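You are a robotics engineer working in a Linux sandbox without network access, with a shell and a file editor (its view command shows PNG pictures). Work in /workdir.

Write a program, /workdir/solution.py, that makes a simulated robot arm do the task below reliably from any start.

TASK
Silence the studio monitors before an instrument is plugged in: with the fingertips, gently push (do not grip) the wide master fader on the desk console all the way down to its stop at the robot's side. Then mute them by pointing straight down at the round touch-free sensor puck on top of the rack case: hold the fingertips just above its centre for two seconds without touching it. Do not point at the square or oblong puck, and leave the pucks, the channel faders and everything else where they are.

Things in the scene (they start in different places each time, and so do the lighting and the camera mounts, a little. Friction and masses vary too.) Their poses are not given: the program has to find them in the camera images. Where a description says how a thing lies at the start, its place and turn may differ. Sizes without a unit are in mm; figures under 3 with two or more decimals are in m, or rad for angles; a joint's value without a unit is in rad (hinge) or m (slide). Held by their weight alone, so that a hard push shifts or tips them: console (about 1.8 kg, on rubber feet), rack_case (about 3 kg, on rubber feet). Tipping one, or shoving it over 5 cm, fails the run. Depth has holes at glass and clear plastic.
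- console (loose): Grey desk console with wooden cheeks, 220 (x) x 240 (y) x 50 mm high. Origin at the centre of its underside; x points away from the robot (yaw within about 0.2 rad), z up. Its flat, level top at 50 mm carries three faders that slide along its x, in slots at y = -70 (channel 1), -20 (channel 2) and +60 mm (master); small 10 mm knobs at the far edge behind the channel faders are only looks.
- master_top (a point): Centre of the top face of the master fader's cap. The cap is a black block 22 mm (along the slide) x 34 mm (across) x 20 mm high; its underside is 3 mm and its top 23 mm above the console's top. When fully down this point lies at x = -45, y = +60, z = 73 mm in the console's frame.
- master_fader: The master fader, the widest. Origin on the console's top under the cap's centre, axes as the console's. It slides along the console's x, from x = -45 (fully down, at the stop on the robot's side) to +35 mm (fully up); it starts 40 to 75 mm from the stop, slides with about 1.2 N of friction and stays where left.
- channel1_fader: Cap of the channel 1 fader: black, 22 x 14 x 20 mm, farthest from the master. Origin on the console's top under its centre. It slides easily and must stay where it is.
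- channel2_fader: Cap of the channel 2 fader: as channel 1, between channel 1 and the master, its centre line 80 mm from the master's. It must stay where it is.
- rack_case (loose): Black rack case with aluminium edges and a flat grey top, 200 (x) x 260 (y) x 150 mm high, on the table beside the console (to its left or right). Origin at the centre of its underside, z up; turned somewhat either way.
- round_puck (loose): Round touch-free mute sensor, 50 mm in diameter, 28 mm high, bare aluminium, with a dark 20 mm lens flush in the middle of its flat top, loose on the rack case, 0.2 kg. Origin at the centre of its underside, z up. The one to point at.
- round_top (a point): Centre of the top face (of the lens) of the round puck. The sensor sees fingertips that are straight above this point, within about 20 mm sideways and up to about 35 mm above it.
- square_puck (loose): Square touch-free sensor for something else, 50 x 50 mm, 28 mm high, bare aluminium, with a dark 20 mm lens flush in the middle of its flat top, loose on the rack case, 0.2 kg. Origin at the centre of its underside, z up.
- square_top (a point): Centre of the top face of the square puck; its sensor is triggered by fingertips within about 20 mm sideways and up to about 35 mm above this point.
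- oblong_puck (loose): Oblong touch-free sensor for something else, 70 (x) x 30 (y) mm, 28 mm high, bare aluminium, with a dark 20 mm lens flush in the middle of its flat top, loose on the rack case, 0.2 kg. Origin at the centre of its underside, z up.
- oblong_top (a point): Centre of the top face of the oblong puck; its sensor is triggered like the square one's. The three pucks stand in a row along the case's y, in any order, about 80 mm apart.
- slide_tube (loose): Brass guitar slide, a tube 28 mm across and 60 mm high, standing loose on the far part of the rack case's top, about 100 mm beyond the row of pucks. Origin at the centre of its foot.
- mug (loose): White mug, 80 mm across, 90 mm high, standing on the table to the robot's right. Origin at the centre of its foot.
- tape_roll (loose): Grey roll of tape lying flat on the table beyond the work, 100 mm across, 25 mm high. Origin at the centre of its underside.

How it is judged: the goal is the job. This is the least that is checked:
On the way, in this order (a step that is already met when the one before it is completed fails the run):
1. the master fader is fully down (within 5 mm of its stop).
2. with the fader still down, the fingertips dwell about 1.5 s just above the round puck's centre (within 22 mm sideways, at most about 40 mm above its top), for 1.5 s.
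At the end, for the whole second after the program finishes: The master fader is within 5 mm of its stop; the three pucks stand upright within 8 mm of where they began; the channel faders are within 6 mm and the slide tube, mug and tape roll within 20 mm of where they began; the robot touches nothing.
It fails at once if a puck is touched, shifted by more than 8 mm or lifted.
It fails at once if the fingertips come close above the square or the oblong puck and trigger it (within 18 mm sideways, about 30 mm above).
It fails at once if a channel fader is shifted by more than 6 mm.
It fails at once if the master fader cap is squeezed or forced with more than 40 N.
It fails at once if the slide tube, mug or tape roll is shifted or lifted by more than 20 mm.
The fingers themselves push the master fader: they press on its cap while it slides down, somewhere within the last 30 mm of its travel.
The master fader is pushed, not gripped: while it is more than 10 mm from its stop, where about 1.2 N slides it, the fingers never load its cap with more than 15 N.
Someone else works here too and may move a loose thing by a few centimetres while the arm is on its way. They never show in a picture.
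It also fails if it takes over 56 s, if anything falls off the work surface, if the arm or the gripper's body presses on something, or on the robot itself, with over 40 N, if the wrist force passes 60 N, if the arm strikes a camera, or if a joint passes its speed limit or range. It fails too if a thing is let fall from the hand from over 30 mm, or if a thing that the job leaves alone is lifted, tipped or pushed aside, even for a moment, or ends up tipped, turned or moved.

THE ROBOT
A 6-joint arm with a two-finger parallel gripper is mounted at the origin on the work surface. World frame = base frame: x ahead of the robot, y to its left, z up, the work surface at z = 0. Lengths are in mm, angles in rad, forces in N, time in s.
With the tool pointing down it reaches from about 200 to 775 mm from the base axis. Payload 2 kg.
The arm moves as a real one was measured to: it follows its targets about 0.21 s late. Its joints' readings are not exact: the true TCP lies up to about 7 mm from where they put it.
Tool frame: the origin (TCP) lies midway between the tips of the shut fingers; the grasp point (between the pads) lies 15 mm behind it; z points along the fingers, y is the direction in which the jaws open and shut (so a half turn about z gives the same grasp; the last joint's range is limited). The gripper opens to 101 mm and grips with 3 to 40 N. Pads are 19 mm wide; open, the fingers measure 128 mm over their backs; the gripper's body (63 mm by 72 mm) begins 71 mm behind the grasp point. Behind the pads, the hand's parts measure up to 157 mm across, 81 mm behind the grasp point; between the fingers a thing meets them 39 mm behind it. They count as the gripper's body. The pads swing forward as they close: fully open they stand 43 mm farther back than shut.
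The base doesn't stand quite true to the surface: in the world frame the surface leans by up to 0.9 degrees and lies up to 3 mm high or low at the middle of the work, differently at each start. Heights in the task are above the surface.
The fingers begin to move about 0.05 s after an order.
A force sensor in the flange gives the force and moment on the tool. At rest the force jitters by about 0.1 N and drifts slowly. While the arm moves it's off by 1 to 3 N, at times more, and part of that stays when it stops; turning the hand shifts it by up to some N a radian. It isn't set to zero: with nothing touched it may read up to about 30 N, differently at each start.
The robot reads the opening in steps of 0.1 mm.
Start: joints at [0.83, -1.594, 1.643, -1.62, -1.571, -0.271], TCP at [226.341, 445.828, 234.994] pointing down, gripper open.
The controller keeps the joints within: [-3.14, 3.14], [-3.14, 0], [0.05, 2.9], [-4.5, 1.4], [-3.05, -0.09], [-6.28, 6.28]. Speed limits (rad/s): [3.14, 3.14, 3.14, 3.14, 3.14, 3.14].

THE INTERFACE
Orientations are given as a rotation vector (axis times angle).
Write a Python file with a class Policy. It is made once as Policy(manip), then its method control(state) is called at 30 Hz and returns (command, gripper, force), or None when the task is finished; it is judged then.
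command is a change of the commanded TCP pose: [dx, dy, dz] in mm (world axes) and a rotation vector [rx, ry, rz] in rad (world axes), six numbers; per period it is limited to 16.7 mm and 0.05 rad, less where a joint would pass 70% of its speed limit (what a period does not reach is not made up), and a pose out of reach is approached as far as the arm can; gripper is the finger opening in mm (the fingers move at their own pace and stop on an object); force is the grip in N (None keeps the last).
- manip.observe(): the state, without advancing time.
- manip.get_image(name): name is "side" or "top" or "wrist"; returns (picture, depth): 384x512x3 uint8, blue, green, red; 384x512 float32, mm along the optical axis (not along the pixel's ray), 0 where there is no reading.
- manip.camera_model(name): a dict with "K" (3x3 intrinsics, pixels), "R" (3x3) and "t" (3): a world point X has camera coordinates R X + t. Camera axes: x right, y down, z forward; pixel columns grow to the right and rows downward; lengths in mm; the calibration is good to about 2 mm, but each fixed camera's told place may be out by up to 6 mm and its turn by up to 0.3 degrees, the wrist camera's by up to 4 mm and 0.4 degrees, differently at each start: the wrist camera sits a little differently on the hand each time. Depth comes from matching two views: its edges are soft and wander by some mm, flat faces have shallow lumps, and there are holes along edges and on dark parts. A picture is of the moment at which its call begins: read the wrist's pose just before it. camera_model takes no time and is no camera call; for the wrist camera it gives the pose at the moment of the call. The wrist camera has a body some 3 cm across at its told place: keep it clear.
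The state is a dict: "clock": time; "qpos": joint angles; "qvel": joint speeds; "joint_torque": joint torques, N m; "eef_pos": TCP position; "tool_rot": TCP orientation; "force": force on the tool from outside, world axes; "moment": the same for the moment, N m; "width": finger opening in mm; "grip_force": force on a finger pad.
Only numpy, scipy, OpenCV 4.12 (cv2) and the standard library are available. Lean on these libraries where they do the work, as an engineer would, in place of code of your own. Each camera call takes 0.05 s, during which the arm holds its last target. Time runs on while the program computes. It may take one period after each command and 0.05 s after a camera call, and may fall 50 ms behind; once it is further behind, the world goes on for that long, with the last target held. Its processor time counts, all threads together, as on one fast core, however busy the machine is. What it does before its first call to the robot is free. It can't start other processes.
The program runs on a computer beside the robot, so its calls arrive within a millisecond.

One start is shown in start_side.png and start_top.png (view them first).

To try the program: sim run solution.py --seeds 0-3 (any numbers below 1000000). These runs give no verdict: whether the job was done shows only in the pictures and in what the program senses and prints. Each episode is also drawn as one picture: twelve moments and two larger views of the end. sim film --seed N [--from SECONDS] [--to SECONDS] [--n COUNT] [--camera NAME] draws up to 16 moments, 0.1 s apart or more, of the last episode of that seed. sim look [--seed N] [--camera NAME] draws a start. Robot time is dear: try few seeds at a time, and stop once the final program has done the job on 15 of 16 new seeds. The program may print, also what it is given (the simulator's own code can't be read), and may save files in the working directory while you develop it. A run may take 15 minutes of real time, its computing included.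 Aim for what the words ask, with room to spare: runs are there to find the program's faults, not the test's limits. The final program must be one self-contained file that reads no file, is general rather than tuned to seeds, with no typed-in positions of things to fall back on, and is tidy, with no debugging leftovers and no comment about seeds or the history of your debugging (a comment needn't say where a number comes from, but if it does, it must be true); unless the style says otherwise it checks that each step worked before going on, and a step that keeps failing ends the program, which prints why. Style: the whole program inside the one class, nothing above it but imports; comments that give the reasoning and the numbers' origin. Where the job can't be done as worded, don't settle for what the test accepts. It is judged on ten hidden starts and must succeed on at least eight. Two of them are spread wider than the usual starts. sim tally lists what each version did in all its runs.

View /workdir/start_side.png

View /workdir/start_top.png

```bash
cd /workdir; ls -la; sim --help; sim run --help; sim look --help; sim film --help; nproc; python3 -c "import matplotlib; print(matplotlib.__version__)"
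```

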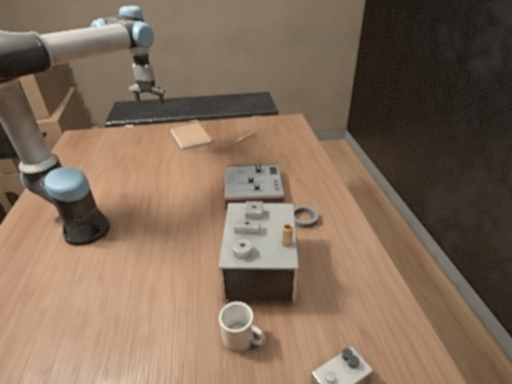

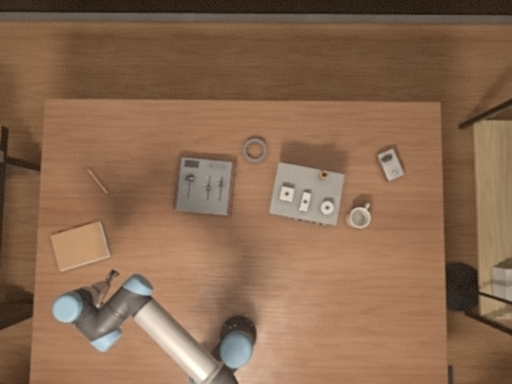

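```text
total 504
drwxr-xr-x  3 agent agent   4096 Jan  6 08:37 .
drwxr-xr-x 23 root  root    4096 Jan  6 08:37 ..
drwxr-xr-x  2 agent agent   4096 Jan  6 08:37 pics
-rw-r--r--  1 agent agent 248632 Jan  1  1970 start_side.png
-rw-r--r--  1 agent agent 252289 Jan  1  1970 start_top.png
usage: sim [-h] {run,look,film,tally} ...

positional arguments:
  {run,look,film,tally}

options:
  -h, --help            show this help message and exit
usage: sim run [-h] [--seeds SEEDS] [--film] program

positional arguments:
  program

options:
  -h, --help     show this help message and exit
  --seeds SEEDS
  --film
usage: sim look [-h] [--seed SEED] [--camera CAMERA]

options:
  -h, --help       show this help message and exit
  --seed SEED
  --camera CAMERA
usage: sim film [-h] [--seed SEED] [--from START] [--to STOP] [--n N]
                [--camera CAMERA]

options:
  -h, --help       show this help message and exit
  --seed SEED
  --from START
  --to STOP
  --n N
  --camera CAMERA
4
Traceback (most recent call last):
  File "<string>", line 1, in <module>
    import matplotlib; print(matplotlib.__version__)
    ^^^^^^^^^^^^^^^^^
ModuleNotFoundError: No module named 'matplotlib'
```

```bash
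cd /workdir; mkdir -p dev; cat > probe.py <<'E'
import numpy as np, pickle, time
class Policy:
    def __init__(s,m):
        s.m=m
    def control(s,st):
        np.set_printoptions(precision=3,suppress=True)
        d={'st':st}
        print(st)
        for n in ['top','side','wrist']:
            d[n]=(s.m.camera_model(n),)+tuple(s.m.get_image(n))
            c=d[n][0];print(n,c,-np.array(c['R']).T@c['t'])
        pickle.dump(d,open('/workdir/dev/p%d.pkl'%int(time.time()*1000),'wb'))
        return None
E
sim run probe.py --seeds 0-3; ls dev pics
```

```text
seed 0: ran (1.45 s)
  peaks (forces smoothed over 0.04 s; joint_speed as a share of its limit): {'wrist_N': 0.02, 'joint_speed': 0.0}
  printed:
    {'clock': 0.0, 'qpos': array([ 0.83 , -1.594,  1.643, -1.62 , -1.571, -0.271]), 'qvel': array([ 0.002, -0.001, -0.003, -0.001, -0.003,  0.   ]), 'joint_torque': array([ -0.033, -21.757, -22.476,  -2.384,  -0.014,   0.003]), 'eef_pos': array([226.345, 445.827, 234.994]), 'tool_rot': array([2.677, 1.643, 0.   ]), 'force': array([  7.819,  14.899, -24.947]), 'moment': array([ 0.351, -0.448, -0.157]), 'grip_force': 0.0, 'width': 100.739}
    top {'K': array([[421.341,   0.   , 253.203],
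           [  0.   , 421.341, 188.655],
           [  0.   ,   0.   ,   1.   ]]), 'R': array([[-0.007, -1.   , -0.007],
           [-0.994,  0.008, -0.109],
           [ 0.109,  0.007, -0.994]]), 't': array([ -76.973,  616.946, 1694.411])} [ 427.767  -93.208 1750.972]
    side {'K': array([[349.16 ,   0.   , 255.465],
           [  0.   , 349.16 , 192.144],
           [  0.   ,   0.   ,   1.   ]]), 'R': array([[ 0.988, -0.152,  0.005],
           [-0.084, -0.577, -0.813],
           [ 0.127,  0.803, -0.583]]), 't': array([-613.838,  107.489, 1201.224])} [ 463.73  -995.628  790.55 ]
    wrist {'K': array([[345.052,   0.   , 257.549],
           [  0.   , 345.052, 193.346],
           [  0.   ,   0.   ,   1.   ]]), 'R': array([[ 0.892, -0.451, -0.001],
           [-0.409, -0.809,  0.423],
           [-0.192, -0.376, -0.906]]), 't': array([ -0.005, 368.462, 622.617])} [269.986 532.502 408.613]
seed 1: ran (1.45 s)
  peaks (forces smoothed over 0.04 s; joint_speed as a share of its limit): {'wrist_N': 0.02, 'joint_speed': 0.0}
  printed:
    {'clock': 0.0, 'qpos': array([ 0.83 , -1.594,  1.643, -1.62 , -1.571, -0.271]), 'qvel': array([-0.001,  0.001, -0.002, -0.   ,  0.004,  0.002]), 'joint_torque': array([ -0.333, -21.142, -22.515,  -2.409,  -0.011,   0.007]), 'eef_pos': array([226.34 , 445.829, 234.994]), 'tool_rot': array([2.677, 1.643, 0.   ]), 'force': array([  2.183, -14.295,  -6.436]), 'moment': array([-0.147,  0.065, -0.187]), 'grip_force': 0.0, 'width': 100.739}
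    top {'K': array([[421.341,   0.   , 253.203],
           [  0.   , 421.341, 188.655],
           [  0.   ,   0.   ,   1.   ]]), 'R': array([[-0.02 , -1.   , -0.003],
           [-0.994,  0.02 , -0.103],
           [ 0.103,  0.001, -0.995]]), 't': array([ -52.031,  613.664, 1717.52 ])} [ 431.804  -66.561 1771.519]
    side {'K': array([[349.16 ,   0.   , 255.465],
           [  0.   , 349.16 , 192.144],
           [  0.   ,   0.   ,   1.   ]]), 'R': array([[ 0.984, -0.172, -0.035],
           [-0.131, -0.589, -0.798],
           [ 0.117,  0.79 , -0.602]]), 't': array([-605.463,  136.824, 1202.873])} [ 473.169 -974.     812.185]
    wrist {'K': array([[345.052,   0.   , 257.549],
           [  0.   , 345.052, 193.346],
           [  0.   ,   0.   ,   1.   ]]), 'R': array([[ 0.892, -0.451, -0.001],
           [-0.409, -0.809,  0.423],
           [-0.192, -0.376, -0.906]]), 't': array([ -0.006, 368.461, 622.619])} [269.987 532.502 408.615]
seed 2: ran (1.45 s)
  peaks (forces smoothed over 0.04 s; joint_speed as a share of its limit): {'wrist_N': 0.02, 'joint_speed': 0.0}
  printed:
    {'clock': 0.0, 'qpos': array([ 0.83 , -1.594,  1.643, -1.62 , -1.571, -0.271]), 'qvel': array([-0.001, -0.001,  0.002,  0.001,  0.002, -0.002]), 'joint_torque': array([  0.041, -21.917, -22.465,  -2.378,  -0.012,  -0.005]), 'eef_pos': array([226.34 , 445.829, 234.994]), 'tool_rot': array([2.677, 1.643, 0.   ]), 'force': array([ -0.586,  -5.372, -21.434]), 'moment': array([ 0.217,  0.275, -0.074]), 'grip_force': 0.0, 'width': 100.739}
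    top {'K': array([[421.341,   0.   , 253.203],
           [  0.   , 421.341, 188.655],
           [  0.   ,   0.   ,   1.   ]]), 'R': array([[ 0.015, -1.   ,  0.009],
           [-0.993, -0.015, -0.116],
           [ 0.116, -0.007, -0.993]]), 't': array([ -90.794,  618.927, 1712.701])} [ 416.551  -69.528 1773.784]
    side {'K': array([[349.16 ,   0.   , 255.465],
           [  0.   , 349.16 , 192.144],
           [  0.   ,   0.   ,   1.   ]]), 'R': array([[ 0.986, -0.168,  0.012],
           [-0.093, -0.603, -0.792],
           [ 0.14 ,  0.78 , -0.61 ]]), 't': array([-625.076,  102.944, 1200.575])} [ 457.188 -979.335  821.327]
    wrist {'K': array([[345.052,   0.   , 257.549],
           [  0.   , 345.052, 193.346],
           [  0.   ,   0.   ,   1.   ]]), 'R': array([[ 0.892, -0.451, -0.001],
           [-0.409, -0.809,  0.423],
           [-0.192, -0.376, -0.906]]), 't': array([ -0.007, 368.459, 622.62 ])} [269.986 532.501 408.617]
seed 3: ran (1.45 s)
  peaks (forces smoothed over 0.04 s; joint_speed as a share of its limit): {'wrist_N': 0.02, 'joint_speed': 0.0}
  printed:
    {'clock': 0.0, 'qpos': array([ 0.83 , -1.594,  1.643, -1.62 , -1.571, -0.271]), 'qvel': array([-0.001,  0.002,  0.001,  0.   ,  0.   , -0.002]), 'joint_torque': array([  0.379, -22.083, -22.455,  -2.363,   0.014,  -0.001]), 'eef_pos': array([226.34 , 445.829, 234.994]), 'tool_rot': array([2.677, 1.643, 0.   ]), 'force': array([7.06 , 0.046, 0.805]), 'moment': array([ 0.001, -0.094, -0.042]), 'grip_force': 0.0, 'width': 100.739}
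    top {'K': array([[421.341,   0.   , 253.203],
           [  0.   , 421.341, 188.655],
           [  0.   ,   0.   ,   1.   ]]), 'R': array([[ 0.023, -1.   , -0.008],
           [-0.994, -0.022, -0.107],
           [ 0.106,  0.01 , -0.994]]), 't': array([ -71.005,  592.476, 1717.901])} [ 407.858  -75.518 1770.65 ]
    side {'K': array([[349.16 ,   0.   , 255.465],
           [  0.   , 349.16 , 192.144],
           [  0.   ,   0.   ,   1.   ]]), 'R': array([[ 0.986, -0.163,  0.023],
           [-0.078, -0.585, -0.807],
           [ 0.145,  0.794, -0.59 ]]), 't': array([-601.647,  102.307, 1171.316])} [ 431.282 -968.56   787.6  ]
    wrist {'K': array([[345.052,   0.   , 257.549],
           [  0.   , 345.052, 193.346],
           [  0.   ,   0.   ,   1.   ]]), 'R': array([[ 0.892, -0.451, -0.001],
           [-0.409, -0.809,  0.423],
           [-0.192, -0.376, -0.906]]), 't': array([ -0.006, 368.461, 622.618])} [269.986 532.502 408.614]
4 run
dev:
p1799224745835.pkl
p1799224746065.pkl
p1799224746098.pkl
p1799224746141.pkl

pics:
```

```bash
cd /workdir; cat > dev/v.py <<'E'
import pickle,glob,numpy as np,cv2
from scipy.spatial.transform import Rotation as Ro
np.set_printoptions(precision=3,suppress=True)
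def cloud(c,d):
    v,u=np.indices(d.shape);p=np.stack([u,v,np.ones_like(u)],-1)@np.linalg.inv(c['K']).T*d[...,None]
    return (p-c['t'])@c['R']
def hm(c,d,lo=-20,hi=230):
    z=cloud(c,d)[...,2];h=cv2.applyColorMap(np.clip((z-lo)/(hi-lo)*255,0,255).astype('u1'),cv2.COLORMAP_TURBO);h[d==0]=0;return h
if __name__=='__main__':
  rows=[]
  for f in sorted(glob.glob('dev/p*.pkl')):
    D=pickle.load(open(f,'rb'))
    c,i,d=D['top'];c2,i2,d2=D['side']
    rows.append(np.hstack([i,hm(c,d),hm(c2,d2),D['wrist'][1]]))
  cv2.imwrite('dev/a.png',np.vstack(rows))
  st=D['st'];R=Ro.from_rotvec(st['tool_rot']).as_matrix();c=D['wrist'][0]
  print(R,R.T@(-c['R'].T@c['t']-st['eef_pos']),R.T@c['R'].T)
E
python3 dev/v.py
```

View /workdir/dev/a.png

```text
[[ 0.453  0.892  0.   ]
 [ 0.892 -0.453  0.   ]
 [ 0.     0.    -1.   ]] [  97.043   -0.318 -173.621] [[ 0.002 -0.906 -0.423]
 [ 1.     0.002 -0.001]
 [ 0.001 -0.423  0.906]]
```

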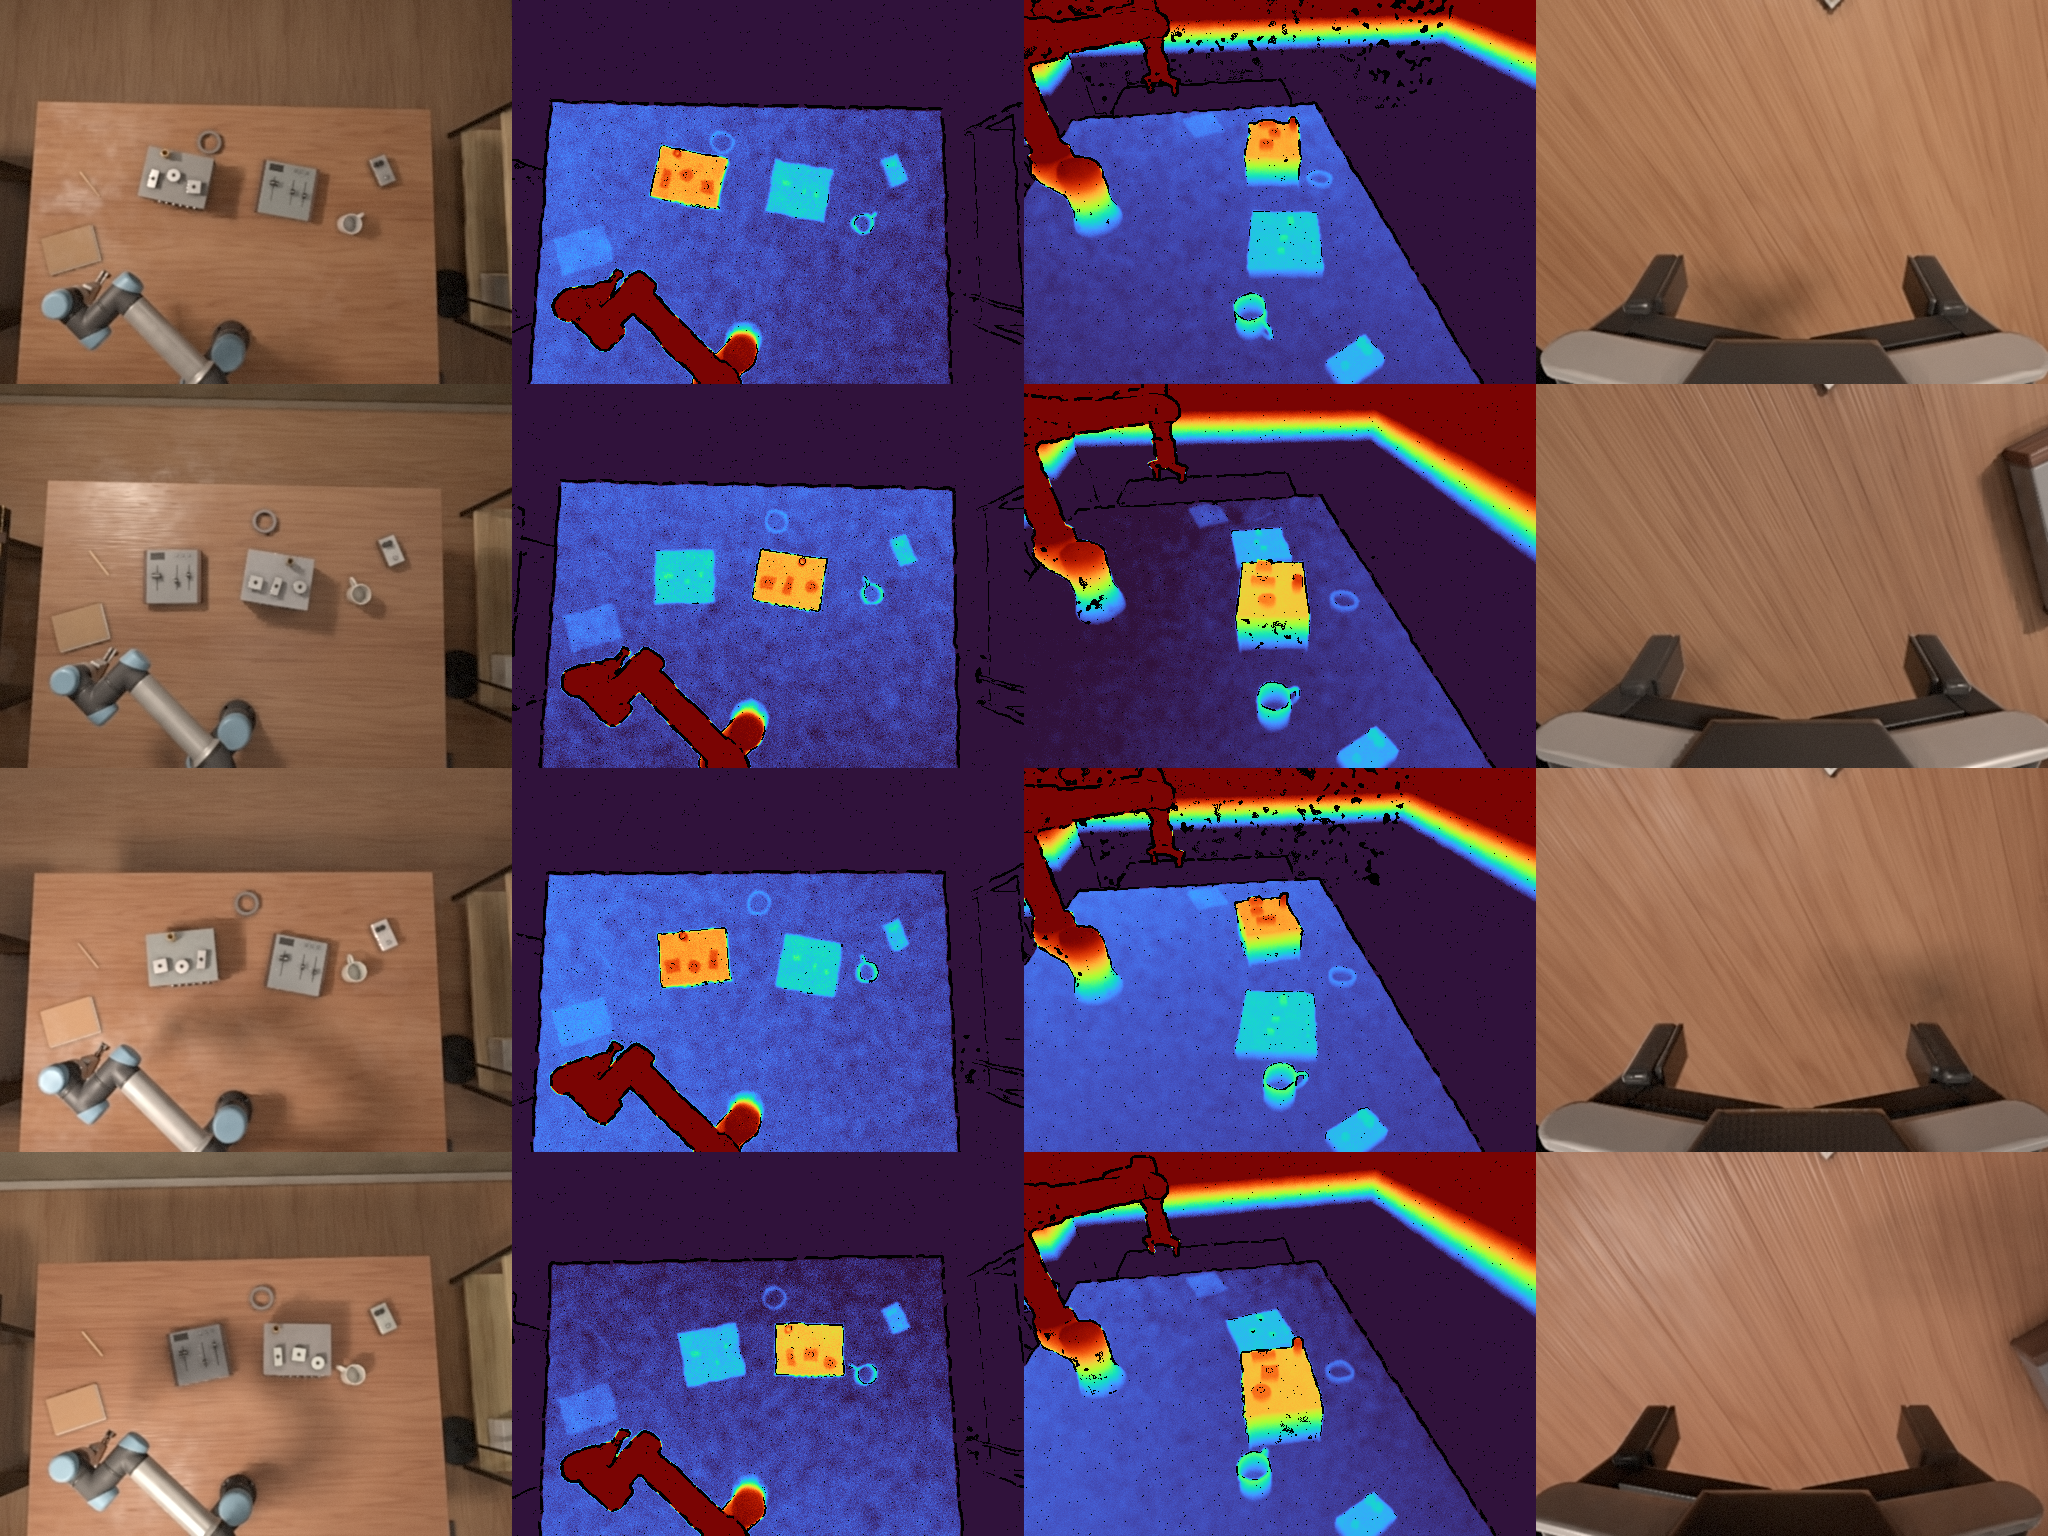

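```bash
cd /workdir; cat > probe.py <<'E'
import numpy as np, pickle, time, cv2
from scipy.spatial.transform import Rotation as Ro
class Policy:
    def __init__(s,m):
        s.m=m; s.g=None; s.D=[]
    def control(s,st):
        s.st=st
        if s.g is None:
            s.p=st['eef_pos'].copy(); s.R=Ro.from_rotvec(st['tool_rot']); s.g=s.run()
        c=next(s.g,None)
        return None if c is None else (c,0.,10.)
    def snap(s,n,tag):
        c=s.m.camera_model(n); i,d=s.m.get_image(n); s.D.append((tag,c,i,d,s.st)); return c,i,d
    def move(s,p,yaw,v=250):
        R=Ro.from_euler('z',yaw+np.pi)*Ro.from_euler('x',np.pi)
        dp=np.array(p)-s.p; dr=(R*s.R.inv()).as_rotvec()
        n=int(30*max(np.linalg.norm(dp)/v,np.linalg.norm(dr)/.8,.3)*1.57)
        for k in np.diff((1-np.cos(np.linspace(0,np.pi,n+1)))/2): yield np.r_[dp,dr]*k
        s.p=np.array(p,float); s.R=R
        for k in range(15): yield np.zeros(6)
        print(round(s.st['clock'],2),s.st['eef_pos']-s.p,s.st['qpos'],s.st['force'],s.st['width'])
    def run(s):
        np.set_printoptions(precision=2,suppress=True)
        c,i,d=s.snap('top','top')
        v,u=np.indices(d.shape);P=(np.stack([u,v,np.ones_like(u)],-1)@np.linalg.inv(c['K']).T*d[...,None]-c['t'])@c['R']
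        o=[]
        for h in (50,150):
            m=(abs(P[...,2]-h)<20)&(d>0)&(P[...,0]>300)
            n,l,st,_=cv2.connectedComponentsWithStats(cv2.morphologyEx(m.astype('u1'),cv2.MORPH_OPEN,np.ones((3,3))))
            q=P[l==1+st[1:,4].argmax()]; r=cv2.minAreaRect(q[:,:2].astype('f4')); print(r)
            o.append((np.array(r[0]),np.radians((r[2]+45)%90-45)))
        def at(o,x,y,z):
            c,a=o; return [c[0]+x*np.cos(a)-y*np.sin(a),c[1]+x*np.sin(a)+y*np.cos(a),z]
        C,K=o
        yield from s.move(s.p+[0,0,50],np.radians(63-180))
        yield from s.move(at(C,-10,30,290),C[1]); s.snap('wrist','c290')
        yield from s.move(at(C,30,60,180),C[1]); s.snap('wrist','c180')
        yield from s.move(at(C,65,60,100),C[1]); s.snap('wrist','c100')
        yield from s.move(at(C,65,60,290),C[1])
        yield from s.move(at(K,20,0,310),K[1]); s.snap('wrist','k310')
        yield from s.move(at(K,0,0,260),K[1]); s.snap('wrist','k260')
        yield from s.move(at(K,-35,0,240),K[1]); s.snap('wrist','k240')
        pickle.dump(s.D,open('/workdir/dev/q%d.pkl'%int(time.time()*1000),'wb'))
E
sim run probe.py --seeds 0-2
cat > dev/w.py <<'E'
from v import *
for k,f in enumerate(sorted(glob.glob('dev/q*.pkl'))):
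    D=pickle.load(open(f,'rb'))[1:]
    rows=[]
    for g,lo,hi in ((D[:3],30,90),(D[3:],130,200)):
        rows.append(np.hstack([x[2] for x in g]));rows.append(np.hstack([hm(x[1],x[3],lo,hi) for x in g]))
    cv2.imwrite('dev/b%d.png'%k,np.vstack(rows))
E
python3 dev/w.py
```

View /workdir/dev/b0.png

View /workdir/dev/b1.png

```text
seed 0: ran (16.82 s)
  peaks (forces smoothed over 0.04 s; joint_speed as a share of its limit): {'wrist_N': 0.94, 'joint_speed': 0.37}
  printed:
    ((581.0957641601562, -259.2158508300781), (245.7029571533203, 227.32058715820312), 77.89144134521484)
    ((605.438232421875, 195.75006103515625), (202.18649291992188, 261.0151062011719), 5.7401275634765625)
    1.02 [ 0.01  0.01 -0.24] [ 0.83 -1.59  1.51 -1.49 -1.57 -0.27] [  7.97  14.91 -25.55] -0.0
    6.28 [-0.03  0.04 -0.  ] [-0.59 -1.29  1.16 -1.44 -1.57 -3.52] [  0.27   9.31 -25.57] -0.0
    7.57 [-0.12 -0.05  0.25] [-0.53 -1.2   1.32 -1.69 -1.57 -3.46] [  0.98   8.83 -24.74] -0.0
    8.65 [-0.15  0.03  0.28] [-0.51 -1.08  1.35 -1.84 -1.57 -3.44] [  0.55   8.4  -25.  ] -0.0
    10.37 [ 0.02 -0.01 -0.2 ] [-0.51 -1.09  0.88 -1.36 -1.57 -3.44] [  0.56   8.47 -25.16] -0.0
    13.43 [ 0.   -0.09 -0.01] [ 0.1  -1.19  0.96 -1.35 -1.57 -3.14] [  0.31   6.62 -24.83] -0.0
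    14.45 [0.1  0.01 0.26] [ 0.1  -1.26  1.19 -1.5  -1.57 -3.14] [  1.03   6.71 -24.68] -0.0
    15.47 [0.17 0.02 0.12] [ 0.1  -1.34  1.35 -1.58 -1.57 -3.14] [  1.22   6.78 -25.11] -0.0
seed 1: ran (16.78 s)
  peaks (forces smoothed over 0.04 s; joint_speed as a share of its limit): {'wrist_N': 0.93, 'joint_speed': 0.34}
  printed:
    ((561.670166015625, 161.2925262451172), (221.14834594726562, 248.82591247558594), 11.111307144165039)
    ((566.0728759765625, -235.94532775878906), (252.97760009765625, 195.78884887695312), 88.8143081665039)
    1.02 [ 0.02  0.01 -0.24] [ 0.83 -1.59  1.51 -1.49 -1.57 -0.27] [  2.15 -13.69  -6.37] -0.0
    5.88 [-0.02  0.02 -0.01] [ 0.1  -1.4   1.29 -1.46 -1.57 -3.24] [ 0.34 -6.84 -6.42] -0.0
    7.17 [-0.09 -0.09  0.25] [ 0.15 -1.29  1.43 -1.72 -1.57 -3.18] [ 0.82 -7.31 -6.31] -0.0
    8.25 [-0.15 -0.03  0.29] [ 0.16 -1.16  1.47 -1.88 -1.57 -3.18] [ 0.72 -6.77 -6.15] -0.0
    9.97 [ 0.02 -0.   -0.19] [ 0.16 -1.19  1.03 -1.4  -1.57 -3.18] [ 0.46 -7.19 -7.16] -0.0
    13.4 [ 0.01  0.08 -0.01] [-0.6  -1.25  1.05 -1.37 -1.57 -3.72] [ 1.88 -7.05 -6.08] -0.0
    14.42 [ 0.1  -0.    0.25] [-0.62 -1.32  1.27 -1.52 -1.57 -3.74] [ 1.38 -7.38 -6.55] -0.0
    15.43 [ 0.18 -0.01  0.11] [-0.65 -1.4   1.42 -1.59 -1.57 -3.77] [ 2.28 -7.46 -6.06] -0.0
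seed 2: ran (16.58 s)
  peaks (forces smoothed over 0.04 s; joint_speed as a share of its limit): {'wrist_N': 0.94, 'joint_speed': 0.37}
  printed:
    ((616.3296508789062, -221.3932647705078), (248.87843322753906, 222.55506896972656), 80.13453674316406)
    ((650.1700439453125, 220.78668212890625), (265.9217834472656, 199.5037841796875), 80.4736328125)
    1.02 [ 0.01  0.01 -0.24] [ 0.83 -1.59  1.51 -1.49 -1.57 -0.27] [ -0.34  -5.78 -21.44] -0.0
    6.18 [-0.03  0.04 -0.  ] [-0.51 -1.24  1.09 -1.42 -1.57 -3.48] [ -1.92  -2.87 -21.38] -0.0
    7.47 [-0.11 -0.06  0.25] [-0.45 -1.15  1.25 -1.67 -1.57 -3.42] [ -1.8   -3.28 -21.28] -0.0
    8.55 [-0.15  0.03  0.28] [-0.44 -1.03  1.27 -1.81 -1.57 -3.4 ] [ -1.37  -3.72 -21.47] -0.0
    10.27 [ 0.02 -0.01 -0.2 ] [-0.44 -1.03  0.78 -1.32 -1.57 -3.4 ] [ -1.35  -3.9  -22.23] -0.0
    13.2 [ 0.01 -0.1  -0.01] [ 0.12 -1.04  0.74 -1.27 -1.57 -2.85] [ -1.55  -3.88 -21.63] -0.0
    14.22 [ 0.1  -0.02  0.25] [ 0.13 -1.12  1.   -1.45 -1.57 -2.84] [ -1.17  -3.34 -21.34] -0.0
    15.23 [ 0.17 -0.02  0.12] [ 0.15 -1.21  1.18 -1.54 -1.57 -2.83] [ -1.67  -3.5  -21.12] -0.0
seed 0 drawn, picture: /workdir/pics/film_7_0.png
seed 1 drawn, picture: /workdir/pics/film_7_1.png
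seed 2 drawn, picture: /workdir/pics/film_7_2.png
3 run
```

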